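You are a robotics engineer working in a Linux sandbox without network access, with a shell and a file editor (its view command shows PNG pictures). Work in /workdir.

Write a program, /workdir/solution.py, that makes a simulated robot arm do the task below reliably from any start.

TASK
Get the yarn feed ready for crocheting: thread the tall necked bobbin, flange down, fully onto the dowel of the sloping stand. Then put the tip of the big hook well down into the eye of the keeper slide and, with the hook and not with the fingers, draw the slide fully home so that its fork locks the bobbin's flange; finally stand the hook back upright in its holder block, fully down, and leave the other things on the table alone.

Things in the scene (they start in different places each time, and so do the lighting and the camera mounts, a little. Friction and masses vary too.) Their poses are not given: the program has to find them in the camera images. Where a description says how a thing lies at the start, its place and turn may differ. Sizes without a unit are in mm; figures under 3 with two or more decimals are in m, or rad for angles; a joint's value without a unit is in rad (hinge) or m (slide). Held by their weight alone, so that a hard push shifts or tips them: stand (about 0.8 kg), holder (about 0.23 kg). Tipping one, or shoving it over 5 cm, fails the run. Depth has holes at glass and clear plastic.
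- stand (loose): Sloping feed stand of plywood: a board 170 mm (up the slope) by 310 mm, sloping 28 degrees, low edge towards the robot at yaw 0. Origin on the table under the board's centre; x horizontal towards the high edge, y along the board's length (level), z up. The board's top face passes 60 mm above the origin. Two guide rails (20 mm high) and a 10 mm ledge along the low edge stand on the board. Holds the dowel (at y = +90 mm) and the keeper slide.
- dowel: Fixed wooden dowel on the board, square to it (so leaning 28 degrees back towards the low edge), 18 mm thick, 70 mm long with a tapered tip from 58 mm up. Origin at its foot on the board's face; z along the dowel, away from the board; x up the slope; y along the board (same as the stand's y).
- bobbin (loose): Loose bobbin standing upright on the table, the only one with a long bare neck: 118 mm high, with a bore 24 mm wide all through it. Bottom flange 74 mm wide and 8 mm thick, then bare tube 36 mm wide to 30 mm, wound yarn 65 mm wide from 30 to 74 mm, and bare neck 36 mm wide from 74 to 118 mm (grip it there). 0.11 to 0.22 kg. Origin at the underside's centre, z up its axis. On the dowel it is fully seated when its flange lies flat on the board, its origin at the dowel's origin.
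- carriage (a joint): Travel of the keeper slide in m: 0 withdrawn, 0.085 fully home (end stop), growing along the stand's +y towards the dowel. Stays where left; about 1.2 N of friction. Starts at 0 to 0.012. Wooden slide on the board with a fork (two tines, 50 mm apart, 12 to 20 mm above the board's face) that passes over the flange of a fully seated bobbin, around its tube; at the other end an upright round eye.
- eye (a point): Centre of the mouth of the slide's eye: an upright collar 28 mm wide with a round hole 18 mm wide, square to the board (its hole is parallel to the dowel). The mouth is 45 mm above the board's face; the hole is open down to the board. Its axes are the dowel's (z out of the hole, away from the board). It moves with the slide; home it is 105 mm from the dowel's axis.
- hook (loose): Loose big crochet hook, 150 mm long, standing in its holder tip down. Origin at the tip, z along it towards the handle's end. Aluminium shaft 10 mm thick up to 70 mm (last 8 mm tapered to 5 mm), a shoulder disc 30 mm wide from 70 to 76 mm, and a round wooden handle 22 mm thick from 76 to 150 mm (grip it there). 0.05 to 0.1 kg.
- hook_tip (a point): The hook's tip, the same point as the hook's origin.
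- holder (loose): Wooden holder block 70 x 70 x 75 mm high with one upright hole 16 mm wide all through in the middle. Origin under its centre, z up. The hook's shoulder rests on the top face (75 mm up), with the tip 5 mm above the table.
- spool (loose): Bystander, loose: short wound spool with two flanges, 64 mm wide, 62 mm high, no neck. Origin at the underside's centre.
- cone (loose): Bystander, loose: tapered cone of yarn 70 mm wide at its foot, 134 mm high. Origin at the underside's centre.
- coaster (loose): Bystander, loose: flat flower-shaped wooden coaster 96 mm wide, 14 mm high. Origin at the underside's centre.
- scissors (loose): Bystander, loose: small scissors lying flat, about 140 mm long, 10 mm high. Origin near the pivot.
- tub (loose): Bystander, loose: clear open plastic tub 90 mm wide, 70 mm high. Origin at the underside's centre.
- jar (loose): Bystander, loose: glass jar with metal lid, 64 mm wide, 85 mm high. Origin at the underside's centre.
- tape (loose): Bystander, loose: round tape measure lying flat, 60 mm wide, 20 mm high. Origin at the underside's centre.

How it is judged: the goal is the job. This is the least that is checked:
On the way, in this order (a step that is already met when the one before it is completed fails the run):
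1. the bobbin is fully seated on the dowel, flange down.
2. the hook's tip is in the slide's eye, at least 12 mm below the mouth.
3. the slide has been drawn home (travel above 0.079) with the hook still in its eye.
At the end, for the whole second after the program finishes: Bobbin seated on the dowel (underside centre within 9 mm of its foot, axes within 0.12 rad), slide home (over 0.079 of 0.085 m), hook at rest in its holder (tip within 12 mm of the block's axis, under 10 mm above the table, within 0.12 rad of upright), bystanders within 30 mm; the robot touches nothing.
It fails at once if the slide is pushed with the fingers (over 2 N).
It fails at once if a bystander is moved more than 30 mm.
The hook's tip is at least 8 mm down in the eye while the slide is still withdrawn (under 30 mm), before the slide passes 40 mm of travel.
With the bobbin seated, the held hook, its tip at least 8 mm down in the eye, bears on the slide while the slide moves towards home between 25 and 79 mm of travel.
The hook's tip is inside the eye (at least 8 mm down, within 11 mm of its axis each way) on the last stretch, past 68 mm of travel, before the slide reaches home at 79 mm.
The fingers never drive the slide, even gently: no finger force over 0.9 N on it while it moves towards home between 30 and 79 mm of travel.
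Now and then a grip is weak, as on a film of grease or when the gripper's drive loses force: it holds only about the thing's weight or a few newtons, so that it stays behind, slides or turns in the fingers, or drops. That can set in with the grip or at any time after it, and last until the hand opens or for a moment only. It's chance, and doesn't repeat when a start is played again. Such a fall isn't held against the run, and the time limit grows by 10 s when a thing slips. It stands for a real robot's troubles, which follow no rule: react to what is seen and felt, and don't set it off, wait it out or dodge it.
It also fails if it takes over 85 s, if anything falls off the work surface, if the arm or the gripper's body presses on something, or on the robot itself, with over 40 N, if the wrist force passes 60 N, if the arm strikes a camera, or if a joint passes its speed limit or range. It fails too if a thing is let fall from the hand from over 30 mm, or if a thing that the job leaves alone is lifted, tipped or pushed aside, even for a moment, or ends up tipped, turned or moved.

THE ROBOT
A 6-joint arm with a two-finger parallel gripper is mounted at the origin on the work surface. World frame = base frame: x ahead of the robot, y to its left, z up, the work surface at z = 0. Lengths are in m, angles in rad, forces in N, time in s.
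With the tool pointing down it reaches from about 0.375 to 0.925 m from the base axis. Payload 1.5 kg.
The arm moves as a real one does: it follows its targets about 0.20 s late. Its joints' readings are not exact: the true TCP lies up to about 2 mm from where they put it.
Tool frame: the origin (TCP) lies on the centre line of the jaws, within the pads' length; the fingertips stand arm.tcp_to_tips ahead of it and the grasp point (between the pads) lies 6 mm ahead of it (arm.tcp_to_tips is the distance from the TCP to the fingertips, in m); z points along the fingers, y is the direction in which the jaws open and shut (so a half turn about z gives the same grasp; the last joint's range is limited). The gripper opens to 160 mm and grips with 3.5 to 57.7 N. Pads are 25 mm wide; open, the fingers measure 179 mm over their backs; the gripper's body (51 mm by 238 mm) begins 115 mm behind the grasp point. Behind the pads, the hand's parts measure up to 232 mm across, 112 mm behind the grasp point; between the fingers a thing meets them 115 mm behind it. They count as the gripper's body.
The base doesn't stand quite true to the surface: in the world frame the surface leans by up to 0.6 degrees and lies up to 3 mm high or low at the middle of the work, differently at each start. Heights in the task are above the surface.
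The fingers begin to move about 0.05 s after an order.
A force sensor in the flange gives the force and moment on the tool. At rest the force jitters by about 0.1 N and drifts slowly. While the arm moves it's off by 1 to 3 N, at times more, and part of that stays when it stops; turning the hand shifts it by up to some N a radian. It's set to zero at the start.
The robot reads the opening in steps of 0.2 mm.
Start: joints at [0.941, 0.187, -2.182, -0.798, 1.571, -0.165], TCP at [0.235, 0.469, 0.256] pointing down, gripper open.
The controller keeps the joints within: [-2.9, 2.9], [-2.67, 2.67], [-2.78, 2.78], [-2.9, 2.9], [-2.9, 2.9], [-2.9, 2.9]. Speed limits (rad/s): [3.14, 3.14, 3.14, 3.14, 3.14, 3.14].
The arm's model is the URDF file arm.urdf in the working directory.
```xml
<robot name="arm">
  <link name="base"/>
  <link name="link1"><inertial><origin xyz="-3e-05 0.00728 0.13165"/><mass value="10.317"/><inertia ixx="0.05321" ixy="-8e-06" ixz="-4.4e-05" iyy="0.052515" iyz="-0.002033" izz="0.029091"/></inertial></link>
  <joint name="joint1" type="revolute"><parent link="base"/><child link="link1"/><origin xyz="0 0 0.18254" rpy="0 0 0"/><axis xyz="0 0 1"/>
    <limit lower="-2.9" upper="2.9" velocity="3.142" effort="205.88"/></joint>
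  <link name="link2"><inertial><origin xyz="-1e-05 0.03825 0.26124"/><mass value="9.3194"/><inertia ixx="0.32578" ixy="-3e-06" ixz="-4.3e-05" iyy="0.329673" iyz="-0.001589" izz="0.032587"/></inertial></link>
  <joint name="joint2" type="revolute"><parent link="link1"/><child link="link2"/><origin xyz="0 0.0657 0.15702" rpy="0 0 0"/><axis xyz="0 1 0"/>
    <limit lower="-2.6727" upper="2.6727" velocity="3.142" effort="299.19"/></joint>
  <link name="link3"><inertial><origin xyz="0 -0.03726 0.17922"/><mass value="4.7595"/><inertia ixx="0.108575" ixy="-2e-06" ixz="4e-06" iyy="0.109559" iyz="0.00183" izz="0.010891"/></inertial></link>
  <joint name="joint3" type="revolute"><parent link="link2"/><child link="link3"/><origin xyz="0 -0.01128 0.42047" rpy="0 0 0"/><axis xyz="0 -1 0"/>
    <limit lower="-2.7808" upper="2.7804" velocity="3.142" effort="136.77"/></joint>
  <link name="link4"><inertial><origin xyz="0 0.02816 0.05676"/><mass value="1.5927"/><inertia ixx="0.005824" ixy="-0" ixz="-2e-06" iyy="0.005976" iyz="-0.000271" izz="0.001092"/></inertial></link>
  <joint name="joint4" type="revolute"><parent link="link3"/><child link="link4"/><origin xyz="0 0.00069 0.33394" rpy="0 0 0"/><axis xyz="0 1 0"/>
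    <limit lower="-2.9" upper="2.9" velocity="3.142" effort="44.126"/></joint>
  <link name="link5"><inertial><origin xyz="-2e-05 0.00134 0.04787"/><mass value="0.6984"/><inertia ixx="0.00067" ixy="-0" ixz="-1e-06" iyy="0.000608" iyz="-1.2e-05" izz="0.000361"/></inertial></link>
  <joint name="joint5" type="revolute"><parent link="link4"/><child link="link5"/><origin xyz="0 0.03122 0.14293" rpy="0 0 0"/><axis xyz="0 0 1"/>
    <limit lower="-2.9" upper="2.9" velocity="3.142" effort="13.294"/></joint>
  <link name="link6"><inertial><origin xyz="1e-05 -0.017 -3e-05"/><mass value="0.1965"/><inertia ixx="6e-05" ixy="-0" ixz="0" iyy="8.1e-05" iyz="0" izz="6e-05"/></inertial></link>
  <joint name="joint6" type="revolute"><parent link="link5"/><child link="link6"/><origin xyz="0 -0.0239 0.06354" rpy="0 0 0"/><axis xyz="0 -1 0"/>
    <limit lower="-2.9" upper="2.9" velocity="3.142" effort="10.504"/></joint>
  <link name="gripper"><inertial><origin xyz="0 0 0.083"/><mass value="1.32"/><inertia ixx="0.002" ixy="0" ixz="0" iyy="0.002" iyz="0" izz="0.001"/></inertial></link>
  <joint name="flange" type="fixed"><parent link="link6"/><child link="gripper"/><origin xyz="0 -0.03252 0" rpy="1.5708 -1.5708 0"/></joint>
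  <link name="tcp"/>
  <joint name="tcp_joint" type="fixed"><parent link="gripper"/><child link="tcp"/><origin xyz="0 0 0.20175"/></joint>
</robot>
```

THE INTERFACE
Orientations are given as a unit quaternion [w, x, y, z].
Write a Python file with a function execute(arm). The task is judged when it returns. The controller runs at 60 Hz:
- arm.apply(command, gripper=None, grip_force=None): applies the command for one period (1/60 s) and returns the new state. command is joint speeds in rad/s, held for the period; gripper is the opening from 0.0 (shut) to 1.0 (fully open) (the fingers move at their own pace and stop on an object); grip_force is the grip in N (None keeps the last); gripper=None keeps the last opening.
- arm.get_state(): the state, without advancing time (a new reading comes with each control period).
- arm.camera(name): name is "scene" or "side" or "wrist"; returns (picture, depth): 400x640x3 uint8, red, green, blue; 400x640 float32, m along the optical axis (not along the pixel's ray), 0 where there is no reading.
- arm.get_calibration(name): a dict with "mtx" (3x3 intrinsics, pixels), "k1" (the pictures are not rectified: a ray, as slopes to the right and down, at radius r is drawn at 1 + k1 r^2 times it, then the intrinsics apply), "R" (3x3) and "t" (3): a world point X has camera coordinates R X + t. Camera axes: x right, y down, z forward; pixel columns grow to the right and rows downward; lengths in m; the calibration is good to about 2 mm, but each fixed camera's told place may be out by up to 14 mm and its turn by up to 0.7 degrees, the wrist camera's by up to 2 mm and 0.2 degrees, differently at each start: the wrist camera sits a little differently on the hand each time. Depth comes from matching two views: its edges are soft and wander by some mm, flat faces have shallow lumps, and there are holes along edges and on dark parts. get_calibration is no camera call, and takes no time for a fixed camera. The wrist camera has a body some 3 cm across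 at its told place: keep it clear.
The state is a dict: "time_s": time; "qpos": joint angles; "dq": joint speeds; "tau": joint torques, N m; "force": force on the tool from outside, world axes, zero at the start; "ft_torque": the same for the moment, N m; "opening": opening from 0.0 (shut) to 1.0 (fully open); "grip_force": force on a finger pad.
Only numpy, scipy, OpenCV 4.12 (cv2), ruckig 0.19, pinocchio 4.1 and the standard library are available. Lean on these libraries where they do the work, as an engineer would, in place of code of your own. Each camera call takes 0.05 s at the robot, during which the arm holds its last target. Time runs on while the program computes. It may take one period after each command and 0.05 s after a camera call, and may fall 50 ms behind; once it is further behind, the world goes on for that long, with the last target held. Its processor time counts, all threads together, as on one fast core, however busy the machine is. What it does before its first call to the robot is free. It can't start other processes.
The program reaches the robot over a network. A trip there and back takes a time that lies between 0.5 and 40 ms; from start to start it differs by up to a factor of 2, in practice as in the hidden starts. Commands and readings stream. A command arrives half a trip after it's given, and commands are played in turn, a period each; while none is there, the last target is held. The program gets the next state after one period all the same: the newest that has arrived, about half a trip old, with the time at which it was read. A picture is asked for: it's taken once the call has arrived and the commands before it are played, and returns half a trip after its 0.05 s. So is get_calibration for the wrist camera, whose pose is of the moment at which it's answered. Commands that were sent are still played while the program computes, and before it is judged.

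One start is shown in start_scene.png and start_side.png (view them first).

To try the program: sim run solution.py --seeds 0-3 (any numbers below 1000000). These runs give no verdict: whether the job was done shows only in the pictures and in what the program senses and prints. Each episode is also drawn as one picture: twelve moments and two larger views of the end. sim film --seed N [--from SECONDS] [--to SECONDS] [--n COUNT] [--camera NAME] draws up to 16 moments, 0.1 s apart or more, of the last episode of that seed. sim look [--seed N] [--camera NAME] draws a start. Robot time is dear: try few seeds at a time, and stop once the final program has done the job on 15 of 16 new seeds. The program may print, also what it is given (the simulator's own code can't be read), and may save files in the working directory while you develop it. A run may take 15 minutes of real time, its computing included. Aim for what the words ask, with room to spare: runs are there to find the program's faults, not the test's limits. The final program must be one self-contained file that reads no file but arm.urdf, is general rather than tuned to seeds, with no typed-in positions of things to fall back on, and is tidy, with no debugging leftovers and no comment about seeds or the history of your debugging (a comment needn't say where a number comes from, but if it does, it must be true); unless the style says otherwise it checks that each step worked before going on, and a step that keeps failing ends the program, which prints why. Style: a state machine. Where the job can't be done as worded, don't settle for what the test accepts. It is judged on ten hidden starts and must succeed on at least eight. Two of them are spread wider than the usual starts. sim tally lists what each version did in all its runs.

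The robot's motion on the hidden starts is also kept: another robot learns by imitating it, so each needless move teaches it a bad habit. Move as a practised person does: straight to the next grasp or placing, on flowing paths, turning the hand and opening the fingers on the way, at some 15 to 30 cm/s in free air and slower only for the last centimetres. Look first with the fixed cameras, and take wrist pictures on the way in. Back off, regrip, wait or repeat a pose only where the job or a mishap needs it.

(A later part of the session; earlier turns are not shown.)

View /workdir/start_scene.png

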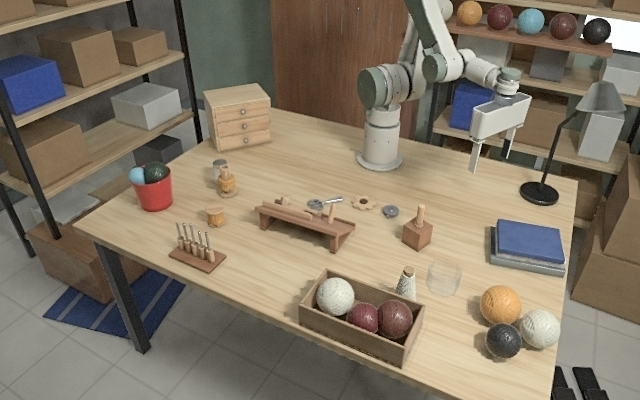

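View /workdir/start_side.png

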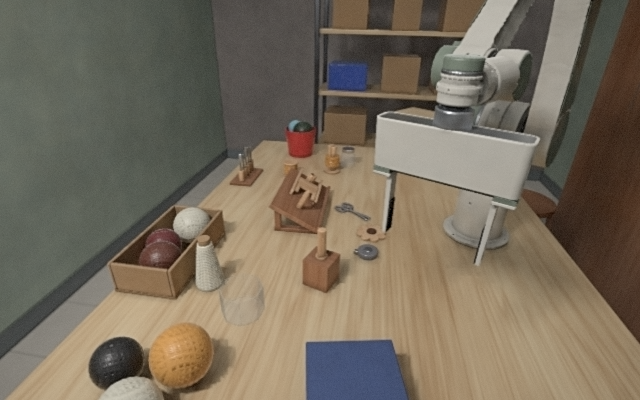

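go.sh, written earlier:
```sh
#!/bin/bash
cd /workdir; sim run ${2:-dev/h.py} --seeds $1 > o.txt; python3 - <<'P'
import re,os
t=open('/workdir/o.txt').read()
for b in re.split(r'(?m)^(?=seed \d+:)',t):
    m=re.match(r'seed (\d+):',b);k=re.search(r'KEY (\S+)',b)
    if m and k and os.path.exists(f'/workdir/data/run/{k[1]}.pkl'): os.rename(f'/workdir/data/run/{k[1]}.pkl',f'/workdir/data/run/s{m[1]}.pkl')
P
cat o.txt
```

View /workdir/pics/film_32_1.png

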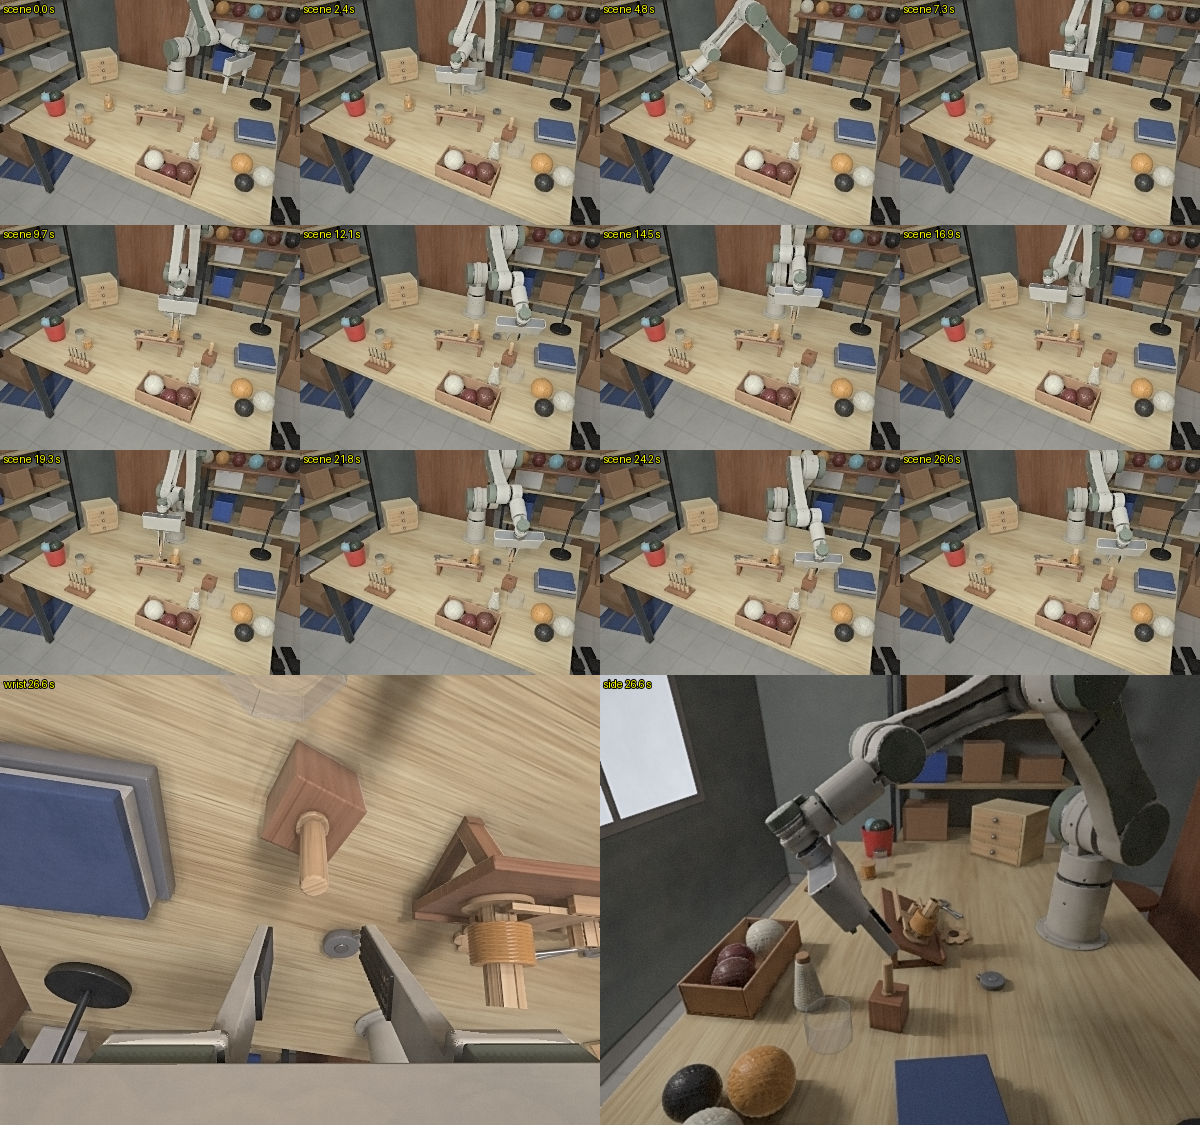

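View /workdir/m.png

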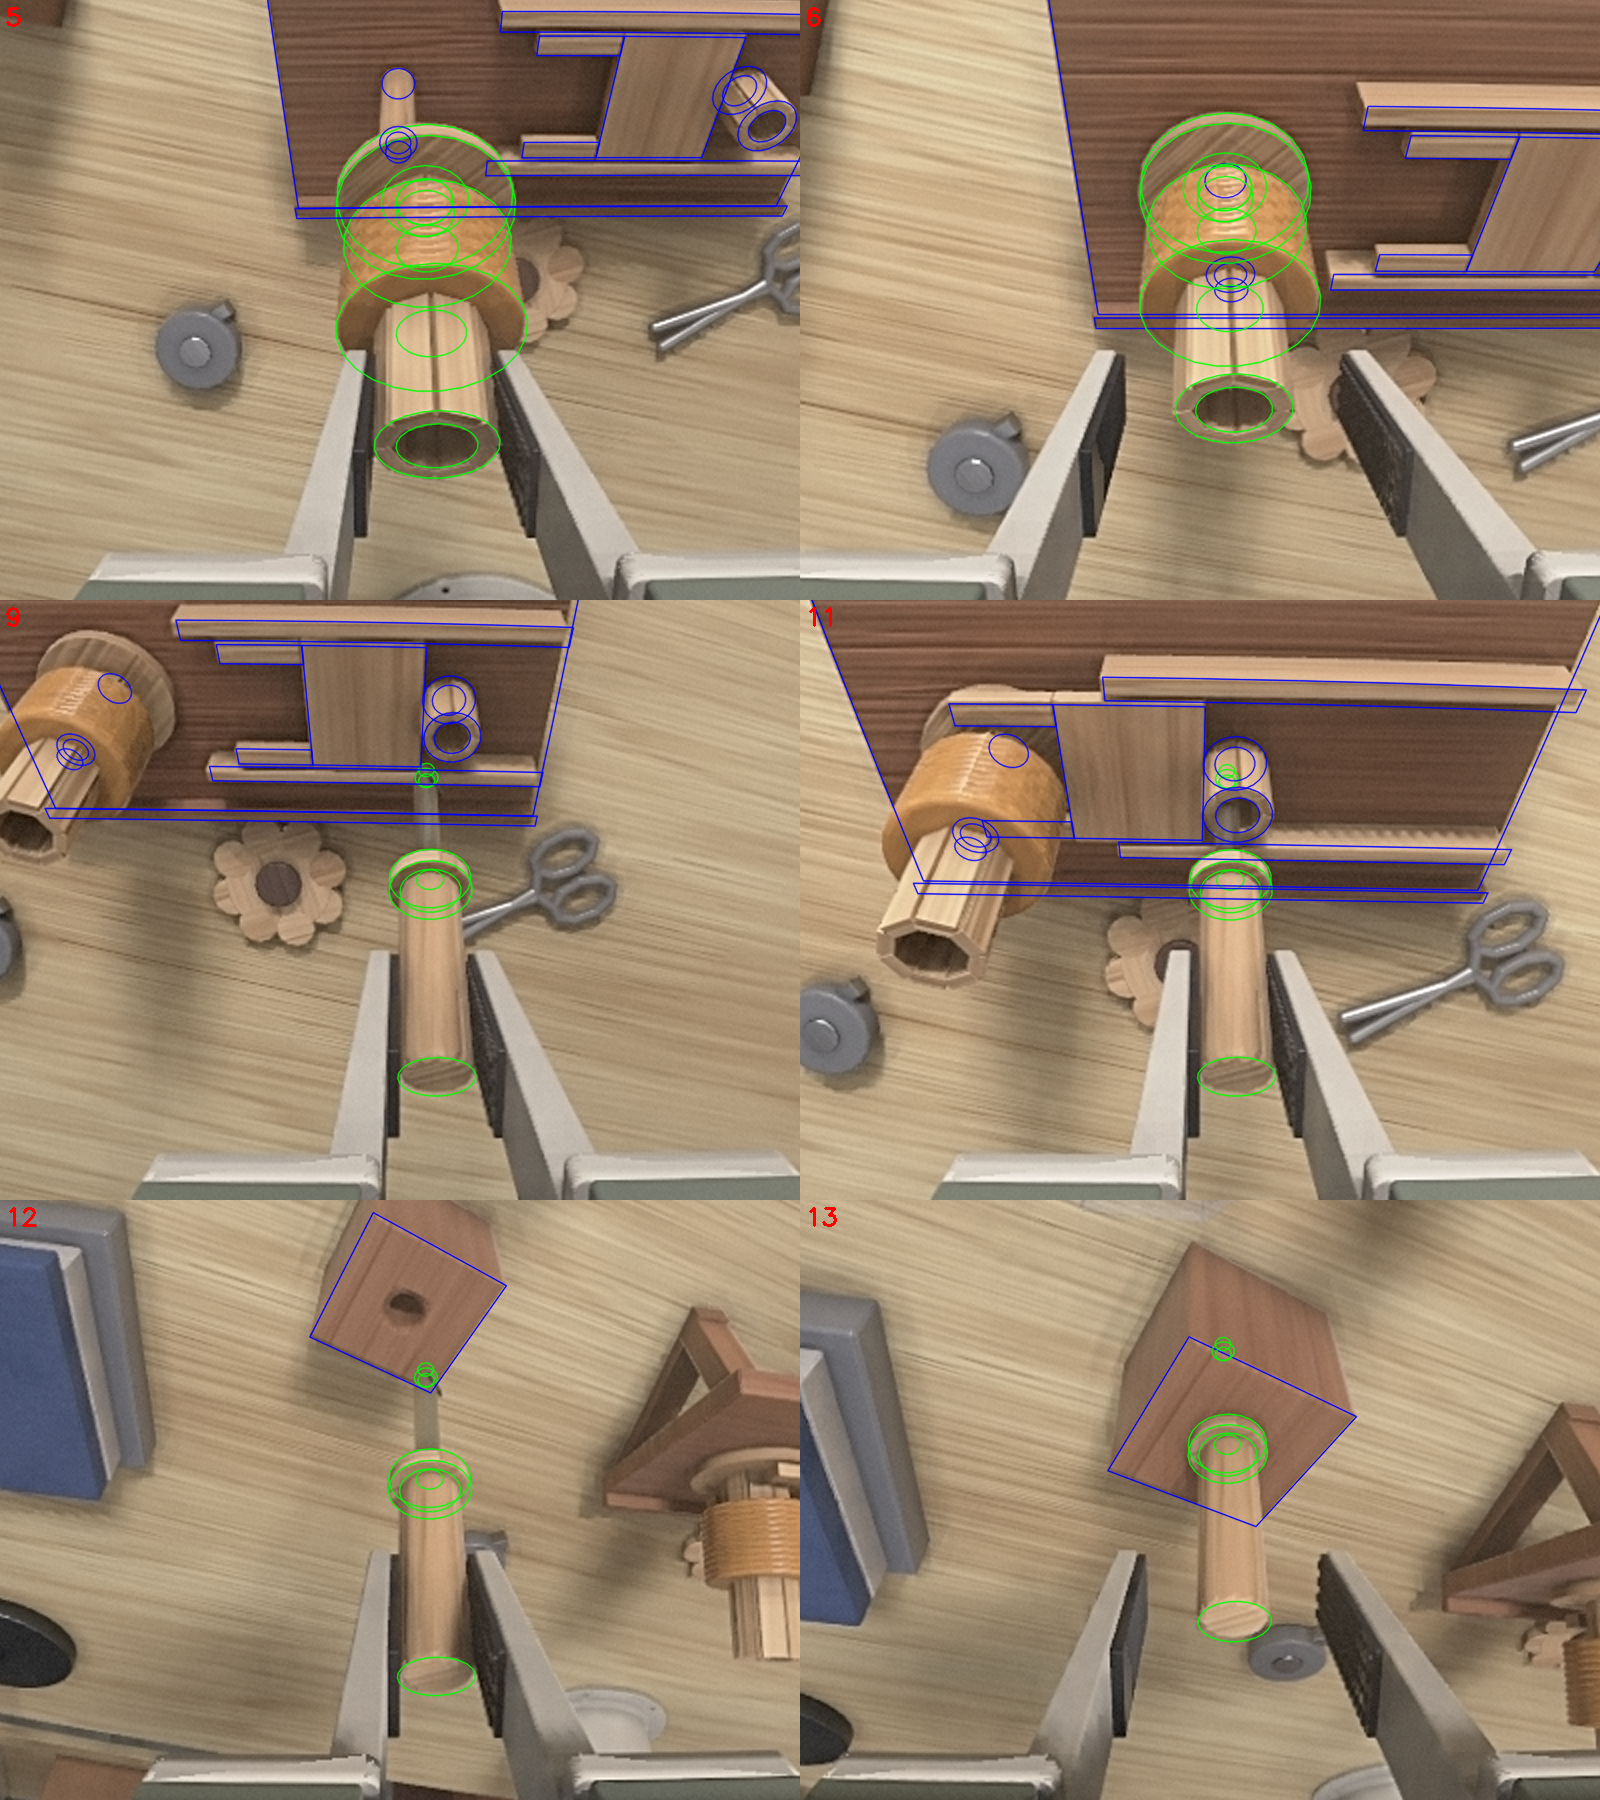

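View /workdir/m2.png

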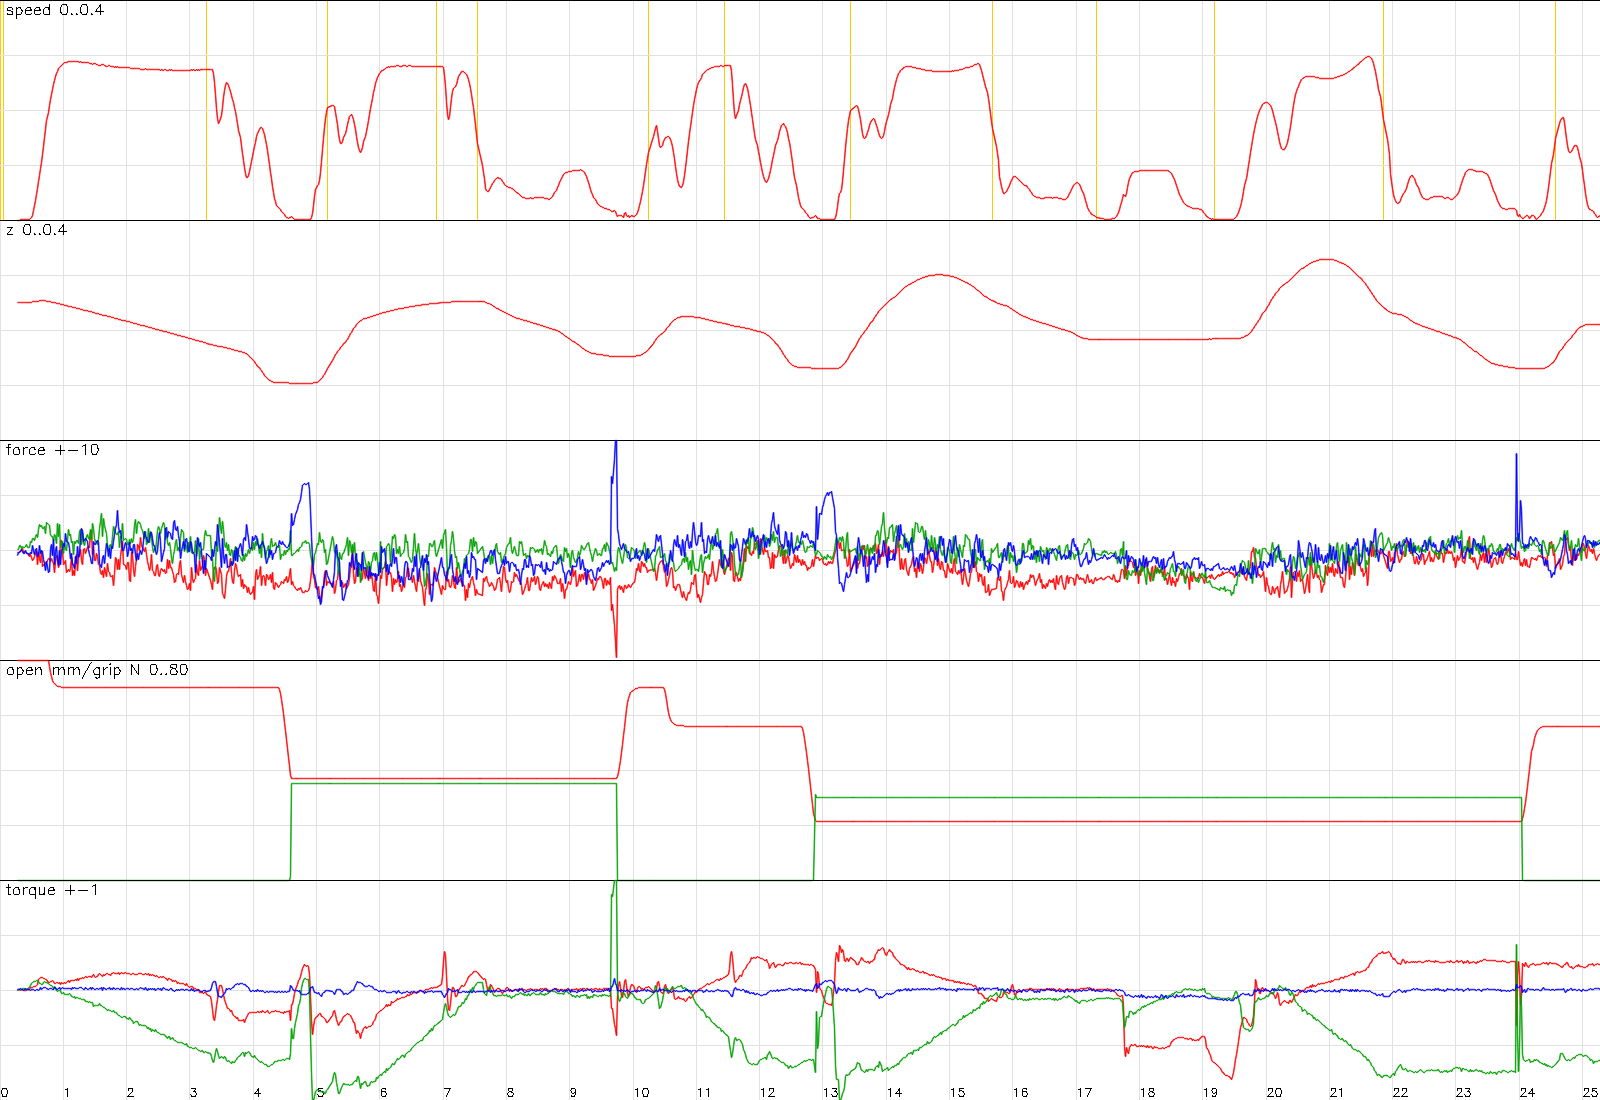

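```bash
cd /workdir; dev/go.sh 2-7 | grep -v "^ *travel"
```

```text
seed 2: ran (27.57 s, 0.16 s of it while the program computed)
  peaks (forces smoothed over 0.04 s; joint_speed as a share of its limit): {'wrist_N': 6.7, 'joint_speed': 0.33}
  printed:
     0.00 == survey
     0.00 == fetch
     3.45    p2 bobbin True 0.56/0.06 [ 545.6 -343.    -3.7]
     5.42    p3 bobbin True 0.61/0.03 [ 542.7 -343.2   27. ] inhand [-0.4  1.2  7.4] lean 24.5 roll 0.1
     5.42 == thread
     6.89    p4 bobbin True 0.61/0.01 [ 503.6 -135.6  148.7] inhand [-0.4  1.2  7.2] lean 24.2 roll 0.3
     6.96    p4 stand True 0.62/0.03 [517.4 -11.1  58.1]
     7.56    p5 bobbin True 0.61/0.03 [471.   -7.7 157. ] inhand [-0.4  1.2  7.3] lean 24.3 roll 0.3
     7.59    p5 stand True 0.57/0.04 [517.1 -10.6  57.5]
     9.66    press True axial 4.6 lateral 1.9 short -0.9
    10.38    p6 stand True 0.56/0.02 [517.2 -12.2  56.7]
    10.42    p6 bobbin True 0.62/0.03 [514.  -10.2  54.6] inseat [-4.   1.3 -0.2] 0.5deg
    10.42 == fetch
    11.87    p7 hwh True 0.72/0.08 [492.8 365.1   0.7]
    13.86    p8 hook True 0.77/0.05 [491.7 361.6  35.6] inhand [-0.7  1.2  6.4] lean 25.1 roll -0.6
    13.86 == engage
    16.51    p9 hook True 0.81/0.06 [ 446.  -169.7  136.4] inhand [-0.7  1.3  6.5] lean 25.3 roll -0.5
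    16.54    p9 stand True 0.63/0.04 [518.3 -12.   57.9]
    18.06    press False axial 1.6 lateral 2.1 short -0.4
    18.17    p10 hook True 0.78/0.05 [ 474.  -189.7   67.6] inhand [-0.6  1.2  6.5] lean 25.2 roll -0.6
    18.17 == draw
    19.90    press False axial 3.6 lateral 2.3 short -1.5
    20.02    p11 hook True 0.78/0.02 [ 490.8 -108.8   67.9] inhand [-0.6  1.2  6.6] lean 24.9 roll -0.8
    20.05    p11 stand True 0.59/0.04 [517.3 -11.2  57.4]
    20.07 == stow
    23.04    p12 hook True 0.82/0.04 [489.2 350.5 112.9] inhand [-0.6  1.3  6.6] lean 25.2 roll -0.5
    23.06    p12 holder True 0.88/0.08 [491.6 360.    1.8]
    25.07    press True axial 10.1 lateral 2.2 short -1.4
    25.79    p13 holder True 0.87/0.04 [492.  361.6   2.3]
    25.81    p13 hook True 0.73/0.05 [492.8 360.7   7.3] inseat [-0.8 -0.7  5. ] 0.3deg
    Done: the bobbin is seated and locked, and the hook is back in its holder.
    KEY 0.234923 26.3
seed 3: ran (13.45 s, 0.24 s of it while the program computed)
  peaks (forces smoothed over 0.04 s; joint_speed as a share of its limit): {'wrist_N': 8.93, 'joint_speed': 0.49}
  printed:
     0.00 == survey
     0.00 == fetch
     1.66    p2 bobbin True 0.52/0.05 [473.7 242.7  -4.2]
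     3.58    p3 bobbin True 0.60/0.02 [470.8 240.8  23.1] inhand [-1.3  0.9  6.2] lean 24.6 roll 0.0
     3.58 == thread
     4.12    p4 bobbin True 0.61/0.01 [479.5 236.7 116.2] inhand [-1.3  0.9  6.1] lean 24.6 roll 0.2
     4.18    p4 stand True 0.44/0.01 [619.1 122.3  58.7]
     4.77    p5 bobbin True 0.61/0.02 [558.7 129.  152.4] inhand [-1.4  0.8  6.2] lean 24.6 roll 0.0
     4.80    p5 stand True 0.63/0.05 [617.1 123.5  56.5]
     6.82    press True axial 8.4 lateral 2.1 short -1.6
     7.50    p6 stand True 0.54/0.03 [618.9 122.1  56.7]
     7.53    p6 bobbin True 0.62/0.03 [615.  123.2  54.6] inseat [-4.4  1.2 -0.1] 0.3deg
     7.53 == fetch
     9.49    p7 hwh True 0.81/0.04 [ 519.1 -395.1   -4.8]
    In state 'fetch': the hook slipped out of the fingers; going on with 'search'.
    11.44 == search
    Giving up in state 'search': no search yet.
    KEY 0.248135 12.1
seed 4: ran (6.69 s, 0.17 s of it while the program computed)
  peaks (forces smoothed over 0.04 s; joint_speed as a share of its limit): {'wrist_N': 4.59, 'joint_speed': 0.26}
  printed:
     0.00 == survey
     0.00 == fetch
     1.19    p2 bobbin True 0.54/0.06 [450.4 413.9  -1.3]
     3.12    p3 bobbin True 0.60/0.02 [446.4 411.   27.4] inhand [-2.7  0.6  7.2] lean 24.5 roll 0.0
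     3.12 == thread
     4.30    p4 bobbin True 0.59/0.03 [509.8 253.4 143.1] inhand [-2.6  0.7  7.1] lean 24.4 roll 0.0
     4.37    p4 stand True 0.57/0.03 [616.8  89.7  57.6]
     4.95    p5 bobbin True 0.57/0.01 [549.3 111.7 149.5] inhand [-3.3  0.6  8.5] lean 15.3 roll 0.1
     4.98    p5 stand True 0.64/0.06 [616.3  90.   57.4]
    In state 'thread': the bobbin slid in the fingers; going on with 'regrip'.
     5.00 == regrip
    Giving up in state 'regrip': no regrip yet.
    KEY 0.203686 5.4
seed 5: ran (22.78 s, 0.18 s of it while the program computed)
  peaks (forces smoothed over 0.04 s; joint_speed as a share of its limit): {'wrist_N': 6.57, 'joint_speed': 0.49}
  printed:
     0.00 == survey
     0.00 == fetch
     1.12    p2 bobbin True 0.53/0.07 [412.4 419.6  -1.3]
     3.03    p3 bobbin True 0.59/0.01 [409.3 415.9  25.9] inhand [-1.9  1.5  6.3] lean 24.4 roll -0.0
     3.03 == thread
     4.42    p4 bobbin True 0.58/0.02 [498.4 206.9 144.7] inhand [-1.8  1.5  6.4] lean 24.2 roll -0.0
     4.48    p4 stand True 0.55/0.04 [608.2  52.8  56.3]
     5.08    p5 bobbin True 0.59/0.01 [553.3  65.3 154.3] inhand [-1.8  1.5  6.3] lean 24.1 roll 0.1
     5.11    p5 stand True 0.60/0.05 [608.1  51.5  56. ]
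     7.08    press True axial 6.7 lateral 2.8 short -2.0
     7.76    p6 stand True 0.55/0.02 [608.1  51.8  55.6]
     7.79    p6 bobbin True 0.62/0.03 [604.6  51.9  53.7] inseat [-3.9 -0.3  0. ] 0.5deg
     7.79 == fetch
     9.22    p7 hwh True 0.76/0.07 [ 602.7 -296.5   -6.3]
    11.18    p8 hook True 0.76/0.03 [ 599.7 -296.7   25.8] inhand [-0.5  1.2  7.3] lean 24.8 roll 0.2
    11.18 == engage
    12.52    p9 hook True 0.81/0.08 [ 554.9 -147.6  125.9] inhand [-0.4  1.1  7.5] lean 24.7 roll 0.1
    12.55    p9 stand True 0.61/0.05 [609.3  52.8  57. ]
    14.05    press False axial 1.1 lateral 2.0 short -0.5
    14.16    p10 hook True 0.78/0.03 [ 582.5 -136.1   66.9] inhand [-0.5  1.2  7.4] lean 24.8 roll 0.1
    14.16 == draw
    15.97    press False axial 3.3 lateral 2.8 short -1.0
    16.07    p11 hook True 0.77/0.06 [591.4 -45.3  67.1] inhand [-0.4  1.2  7.3] lean 24.1 roll 0.0
    16.11    p11 stand True 0.60/0.03 [609.   52.   56.6]
    16.12 == stow
    18.11    p12 hook True 0.80/0.06 [ 604.3 -286.5  105. ] inhand [-0.5  1.1  7.4] lean 24.9 roll -0.0
    18.12    p12 holder True 0.86/0.09 [ 600.9 -294.4   -6.1]
    20.18    press True axial 7.0 lateral 3.2 short -1.7
    20.87    p13 holder True 0.88/0.04 [ 601.1 -296.3   -6.6]
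    20.88    p13 hook True 0.71/0.04 [ 600.9 -294.7   -1.6] inseat [1.6 0.3 5. ] 0.5deg
    Done: the bobbin is seated and locked, and the hook is back in its holder.
    KEY 0.261294 21.5
seed 6: ran (27.12 s, 0.19 s of it while the program computed)
  peaks (forces smoothed over 0.04 s; joint_speed as a share of its limit): {'wrist_N': 6.39, 'joint_speed': 0.29}
  printed:
     0.00 == survey
     0.00 == fetch
     3.15    p2 bobbin True 0.57/0.04 [ 440.8 -238.4    3.2]
     5.08    p3 bobbin True 0.61/0.03 [ 437.6 -238.2   30.8] inhand [-0.4  1.3  7.1] lean 24.5 roll 0.2
     5.08 == thread
     6.08    p4 bobbin True 0.59/0.03 [ 506.9 -134.2  137.4] inhand [-0.8  1.3  7.7] lean 24.3 roll -0.3
     6.14    p4 stand True 0.46/0.05 [642.3   2.7  63.3]
     6.72    p5 bobbin True 0.60/0.03 [584.9  -3.  157.6] inhand [-1.8  1.5  9.2] lean 24.4 roll -0.3
     6.76    p5 stand True 0.62/0.03 [640.3   1.7  61.4]
     8.84    press True axial 5.7 lateral 1.3 short -0.9
     9.55    p6 stand True 0.56/0.03 [641.9   1.9  61.2]
     9.58    p6 bobbin True 0.62/0.02 [638.5   2.3  59. ] inseat [-4.1  0.2 -0.4] 0.3deg
     9.58 == fetch
    11.08    p7 hwh True 0.80/0.12 [559.5 404.    4. ]
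    13.03    p8 hook True 0.74/0.06 [557.5 403.5  33.5] inhand [1.1 1.3 7.5] lean 24.8 roll 0.9
    13.03 == engage
    15.79    p9 hook True 0.80/0.08 [ 593.4 -161.3  142.3] inhand [1.  1.4 7.5] lean 24.9 roll 0.6
    15.82    p9 stand True 0.61/0.05 [642.5   3.6  63.5]
    17.32    press False axial 2.4 lateral 2.2 short -0.5
    17.43    p10 hook True 0.77/0.05 [ 624.2 -174.5   74. ] inhand [0.9 1.5 7.5] lean 24.9 roll 0.8
    17.43 == draw
    19.11    press False axial 4.3 lateral 2.1 short -0.9
    19.21    p11 hook True 0.79/0.04 [628.8 -95.6  73.8] inhand [1.  1.6 7.5] lean 24.4 roll 0.5
    19.24    p11 stand True 0.58/0.03 [641.7   3.7  62. ]
    19.26 == stow
    22.33    p12 hook True 0.80/0.06 [560.4 392.7 115.5] inhand [1.  1.4 7.5] lean 24.9 roll 0.8
    22.35    p12 holder True 0.90/0.02 [557.1 402.8   4. ]
    24.50    press False axial 5.7 lateral 2.0 short -1.2
    25.20    p13 holder True 0.82/0.02 [557.8 403.1   2.9]
    25.22    p13 hook True 0.72/0.05 [558.7 402.4   7.8] inseat [-0.3 -1.   4.9] 0.4deg
    Done: the bobbin is seated and locked, and the hook is back in its holder.
    KEY 0.227163 25.8
seed 7: ran (27.06 s, 0.16 s of it while the program computed)
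  peaks (forces smoothed over 0.04 s; joint_speed as a share of its limit): {'wrist_N': 4.96, 'joint_speed': 0.3}
  printed:
     0.00 == survey
     0.00 == fetch
     3.83    p2 bobbin True 0.54/0.07 [ 554.1 -448.3   -3. ]
     5.79    p3 bobbin True 0.63/0.03 [ 551.1 -446.3   22.1] inhand [-0.3  0.1  7. ] lean 24.4 roll 0.1
     5.79 == thread
     7.67    p4 bobbin True 0.60/0.03 [606.6 -97.4 150.7] inhand [-0.2  0.1  7. ] lean 24.3 roll 0.1
     7.73    p4 stand True 0.68/0.02 [680.9  42.2  61.6]
     8.32    p5 bobbin True 0.60/0.02 [629.3  39.1 161.4] inhand [-0.2  0.2  7. ] lean 24.2 roll 0.0
     8.35    p5 stand True 0.57/0.04 [680.9  41.6  61. ]
    10.40    press True axial 5.0 lateral 1.9 short -1.2
    11.11    p6 stand True 0.53/0.05 [681.9  41.8  60.6]
    11.14    p6 bobbin True 0.61/0.05 [678.1  42.   58.1] inseat [-4.5 -0.4 -0.4] 0.4deg
    11.14 == fetch
    12.16    p7 hwh True 0.80/0.07 [556.1 293.4   3.7]
    14.13    p8 hook True 0.70/0.05 [553.6 291.4  35.7] inhand [-0.3  0.1  7.5] lean 24.8 roll -0.5
    14.13 == engage
    16.30    p9 hook True 0.82/0.09 [ 617.  -121.5  140.3] inhand [-0.4  0.4  7.6] lean 24.8 roll 0.1
    16.33    p9 stand True 0.63/0.05 [681.1  40.8  62. ]
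    17.83    press False axial 2.4 lateral 2.0 short -0.5
    17.94    p10 hook True 0.79/0.06 [ 650.  -141.3   72. ] inhand [-0.4  0.4  7.7] lean 25.0 roll 0.1
    17.94 == draw
    19.69    press False axial 3.8 lateral 2.1 short -0.7
    19.79    p11 hook True 0.80/0.03 [661.  -56.6  72.5] inhand [-0.5  0.4  7.6] lean 24.6 roll 0.0
    19.82    p11 stand True 0.61/0.04 [680.8  39.1  61.1]
    19.84 == stow
    22.37    p12 hook True 0.83/0.05 [558.1 280.7 117.9] inhand [-0.4  0.4  7.6] lean 25.0 roll 0.1
    22.38    p12 holder True 0.86/0.05 [553.2 292.1   3.6]
    24.45    press True axial 7.9 lateral 2.6 short -1.7
    25.13    p13 holder True 0.87/0.03 [554.  291.9   3.2]
    25.15    p13 hook True 0.72/0.06 [553.9 292.5   8.1] inseat [0.7 0.3 4.9] 0.1deg
    Done: the bobbin is seated and locked, and the hook is back in its holder.
    KEY 0.224133 25.8
seed 2 drawn, picture: /workdir/pics/film_38_2.png
seed 3 drawn, picture: /workdir/pics/film_38_3.png
seed 4 drawn, picture: /workdir/pics/film_38_4.png
seed 5 drawn, picture: /workdir/pics/film_38_5.png
seed 6 drawn, picture: /workdir/pics/film_38_6.png
seed 7 drawn, picture: /workdir/pics/film_38_7.png
6 run
```

```bash
cd /workdir; python3 dev/v.py 3 plot 9 12.5; cp m2.png a.png; python3 dev/v.py 4 plot 2 5.5; cp m2.png b.png;python3 dev/v.py 6 plot 4 10; python3 -c "
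import cv2,numpy as np
cv2.imwrite('m2.png',np.vstack([cv2.imread(f)[440:] for f in('a.png','b.png','m2.png')]))
import pickle
for s,a,b in((3,10.8,11.5),(4,4.3,5.3)):
  for l in pickle.load(open(f'data/run/s{s}.pkl','rb'))['log'][::2]:
    if a<l[0]['time_s']<b: print(round(l[0]['time_s'],2),round(l[0]['opening']*160,2),round(l[0]['grip_force'],1),l[0]['ft_torque'].round(2))
"; sim film --seed 3 --from 10.6 --to 12.2 --n 12 --camera wrist
```

View /workdir/m2.png

```text
10.82 21.36 30.0 [-0.03 -0.26 -0.05]
10.86 21.36 30.0 [ 0.04 -0.23 -0.07]
10.89 21.36 30.0 [ 0.11 -0.14 -0.08]
10.93 21.36 30.0 [ 0.19 -0.04 -0.1 ]
10.96 21.36 30.0 [-0.2  -0.55 -0.01]
10.99 21.73 9.4 [-0.19 -0.5  -0.02]
11.03 21.91 3.4 [-0.21 -0.53 -0.01]
11.06 21.91 2.5 [-0.22 -0.51 -0.01]
11.09 21.91 2.3 [-0.3  -0.59  0.02]
11.12 21.91 2.3 [-0.29 -0.58  0.01]
11.16 21.91 2.3 [-0.26 -0.54  0.  ]
11.19 21.91 2.3 [-0.27 -0.54  0.  ]
11.22 21.91 2.3 [-0.26 -0.52 -0.  ]
11.26 21.91 2.3 [-0.22 -0.52 -0.01]
11.29 21.91 2.3 [-0.17 -0.55 -0.03]
11.32 21.91 2.3 [-0.19 -0.54 -0.01]
11.41 21.36 1.9 [-0.19 -0.52 -0.02]
11.44 12.31 0.0 [-0.2  -0.42 -0.01]
11.47 5.97 0.0 [-0.2  -0.46 -0.01]
4.32 35.85 35.0 [-0.18 -0.24 -0.02]
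4.35 35.85 35.0 [-0.04 -0.18 -0.03]
4.38 35.85 35.0 [ 0.27 -0.11 -0.05]
4.42 35.85 35.0 [ 0.26 -0.12 -0.05]
4.45 35.85 35.0 [ 0.15 -0.12 -0.05]
4.48 35.85 35.0 [ 0.11 -0.13 -0.03]
4.52 35.85 35.0 [ 0.13 -0.06 -0.04]
4.55 35.85 35.0 [ 0.11 -0.04 -0.03]
4.58 35.85 35.0 [ 0.06 -0.02 -0.04]
4.62 35.85 35.0 [-0.   -0.01 -0.03]
4.65 35.85 35.0 [ 0.01  0.   -0.03]
4.68 35.85 35.0 [ 0.02  0.02 -0.04]
4.72 35.85 35.0 [ 0.03  0.   -0.05]
4.75 35.85 35.0 [ 0.01  0.07 -0.05]
4.78 35.85 35.0 [ 0.    0.05 -0.03]
4.82 35.85 35.0 [ 0.07  0.04 -0.04]
4.85 35.85 35.0 [ 0.05  0.08 -0.04]
4.93 35.85 35.0 [ 0.13  0.09 -0.05]
4.97 35.85 35.0 [ 0.12  0.05 -0.04]
5.0 35.85 35.0 [ 0.11  0.1  -0.04]
5.03 35.85 35.0 [ 0.13  0.13 -0.04]
5.07 35.85 35.0 [ 0.17  0.11 -0.04]
5.1 35.85 35.0 [ 0.16  0.09 -0.04]
5.13 35.85 35.0 [ 0.14  0.11 -0.04]
5.17 35.85 35.0 [ 0.16  0.06 -0.03]
5.2 35.85 35.0 [ 0.15  0.08 -0.02]
5.23 35.85 35.0 [ 0.13  0.08 -0.02]
5.27 35.85 35.0 [ 0.12  0.07 -0.03]
picture: /workdir/pics/part_0_3.png
```

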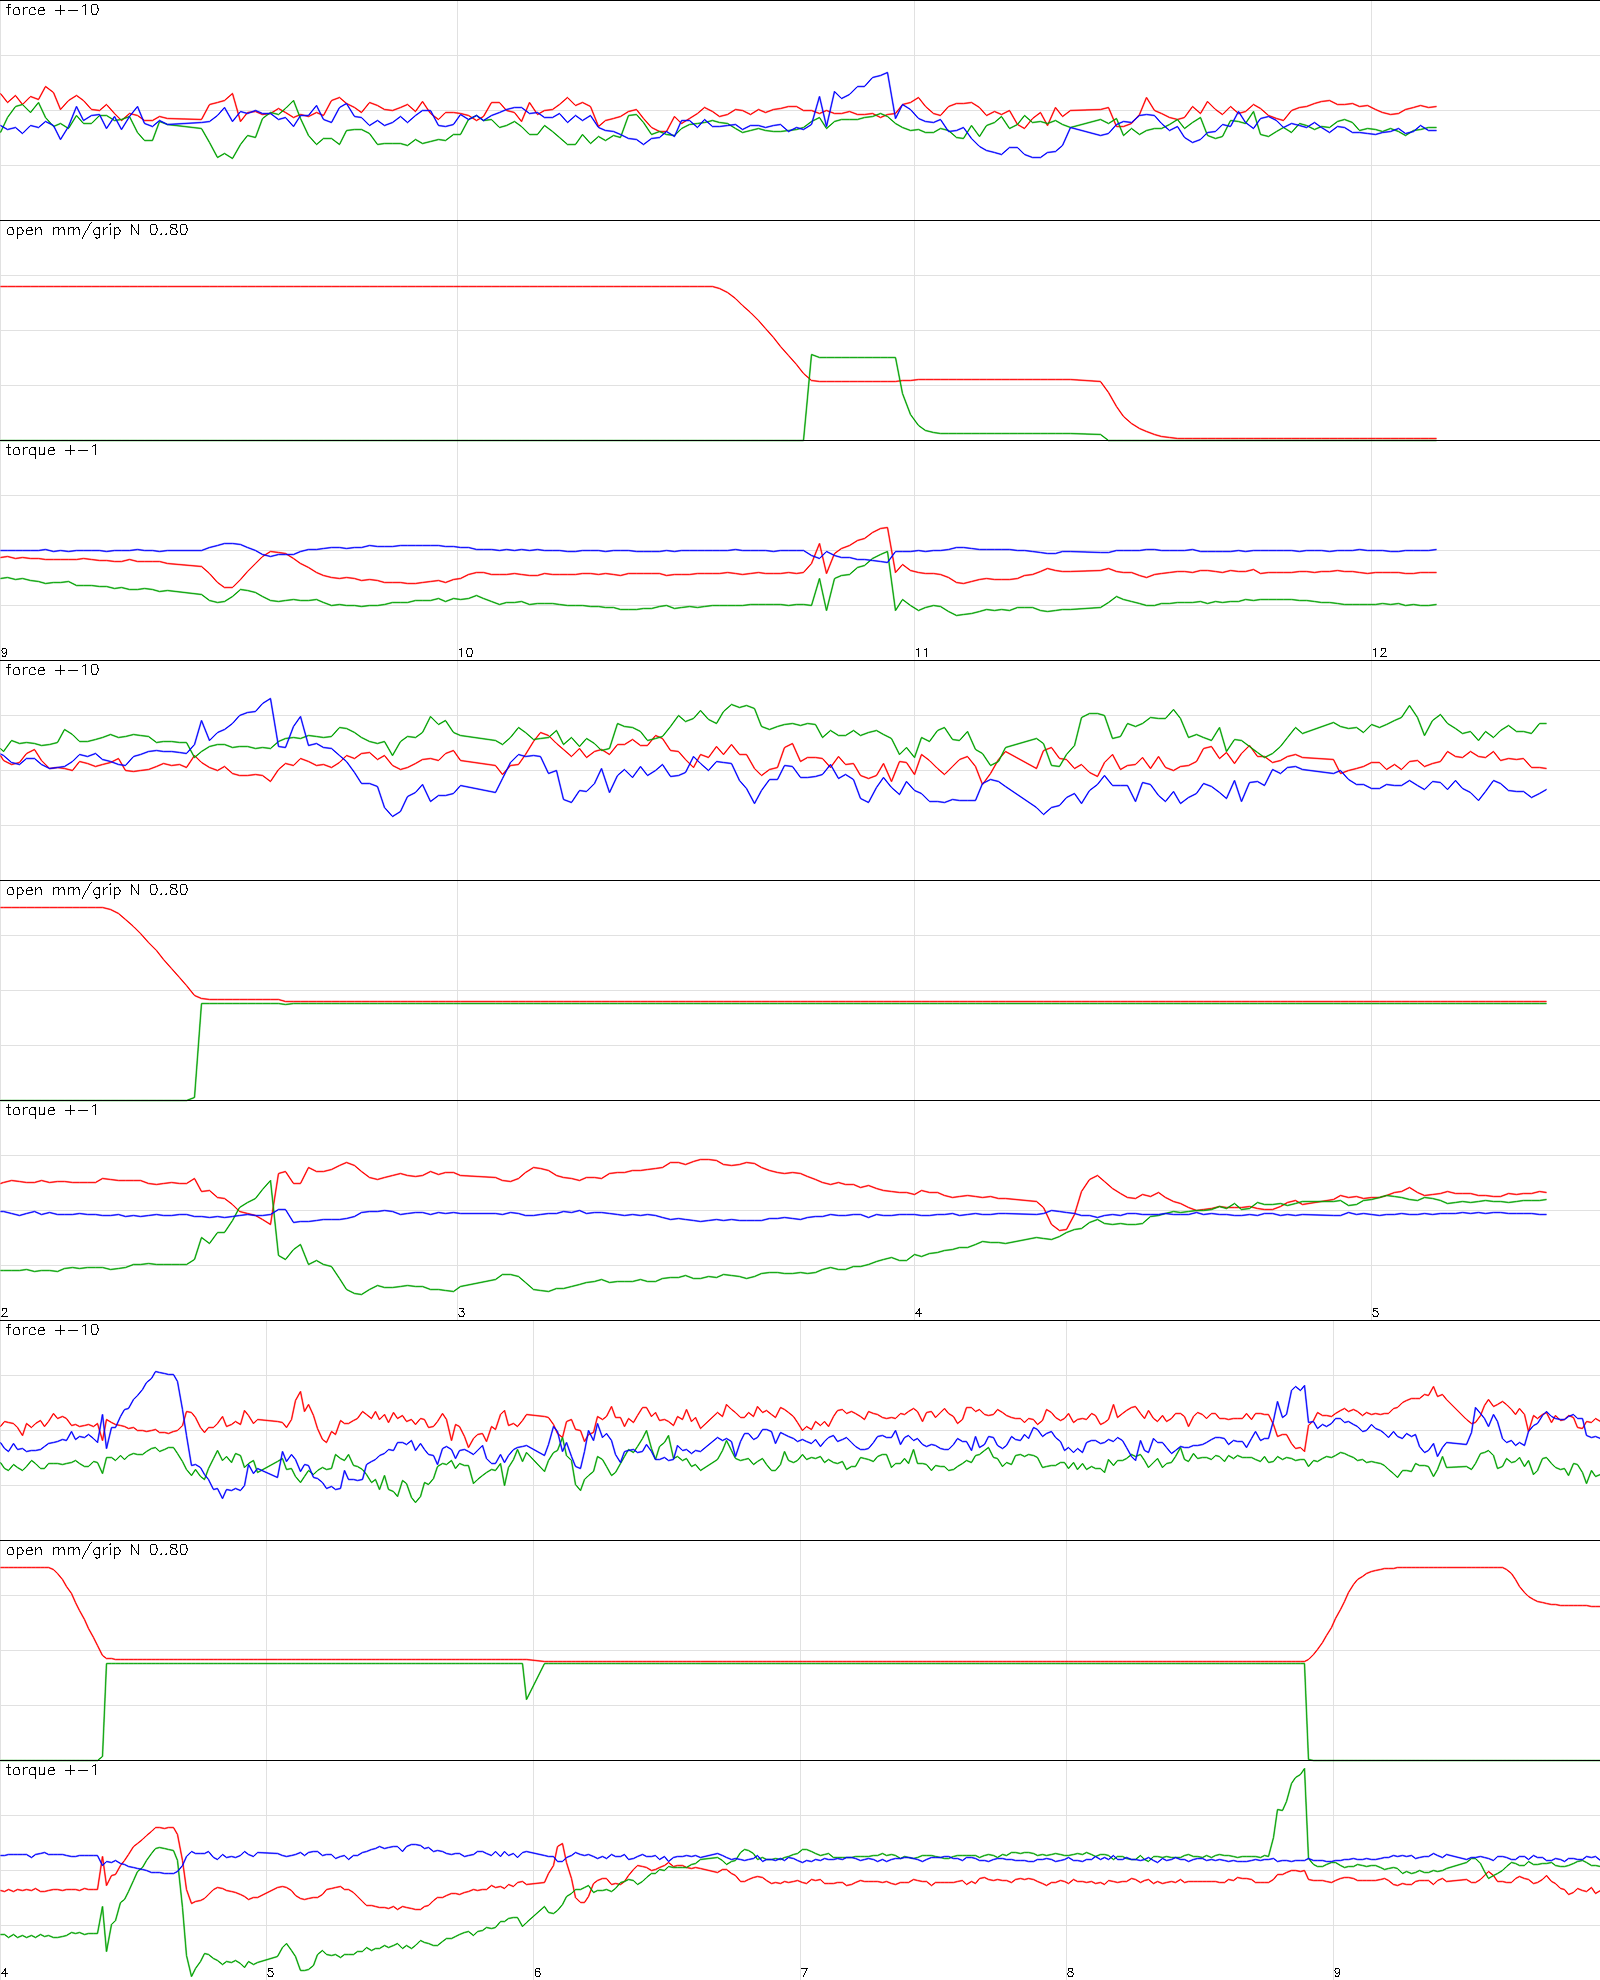

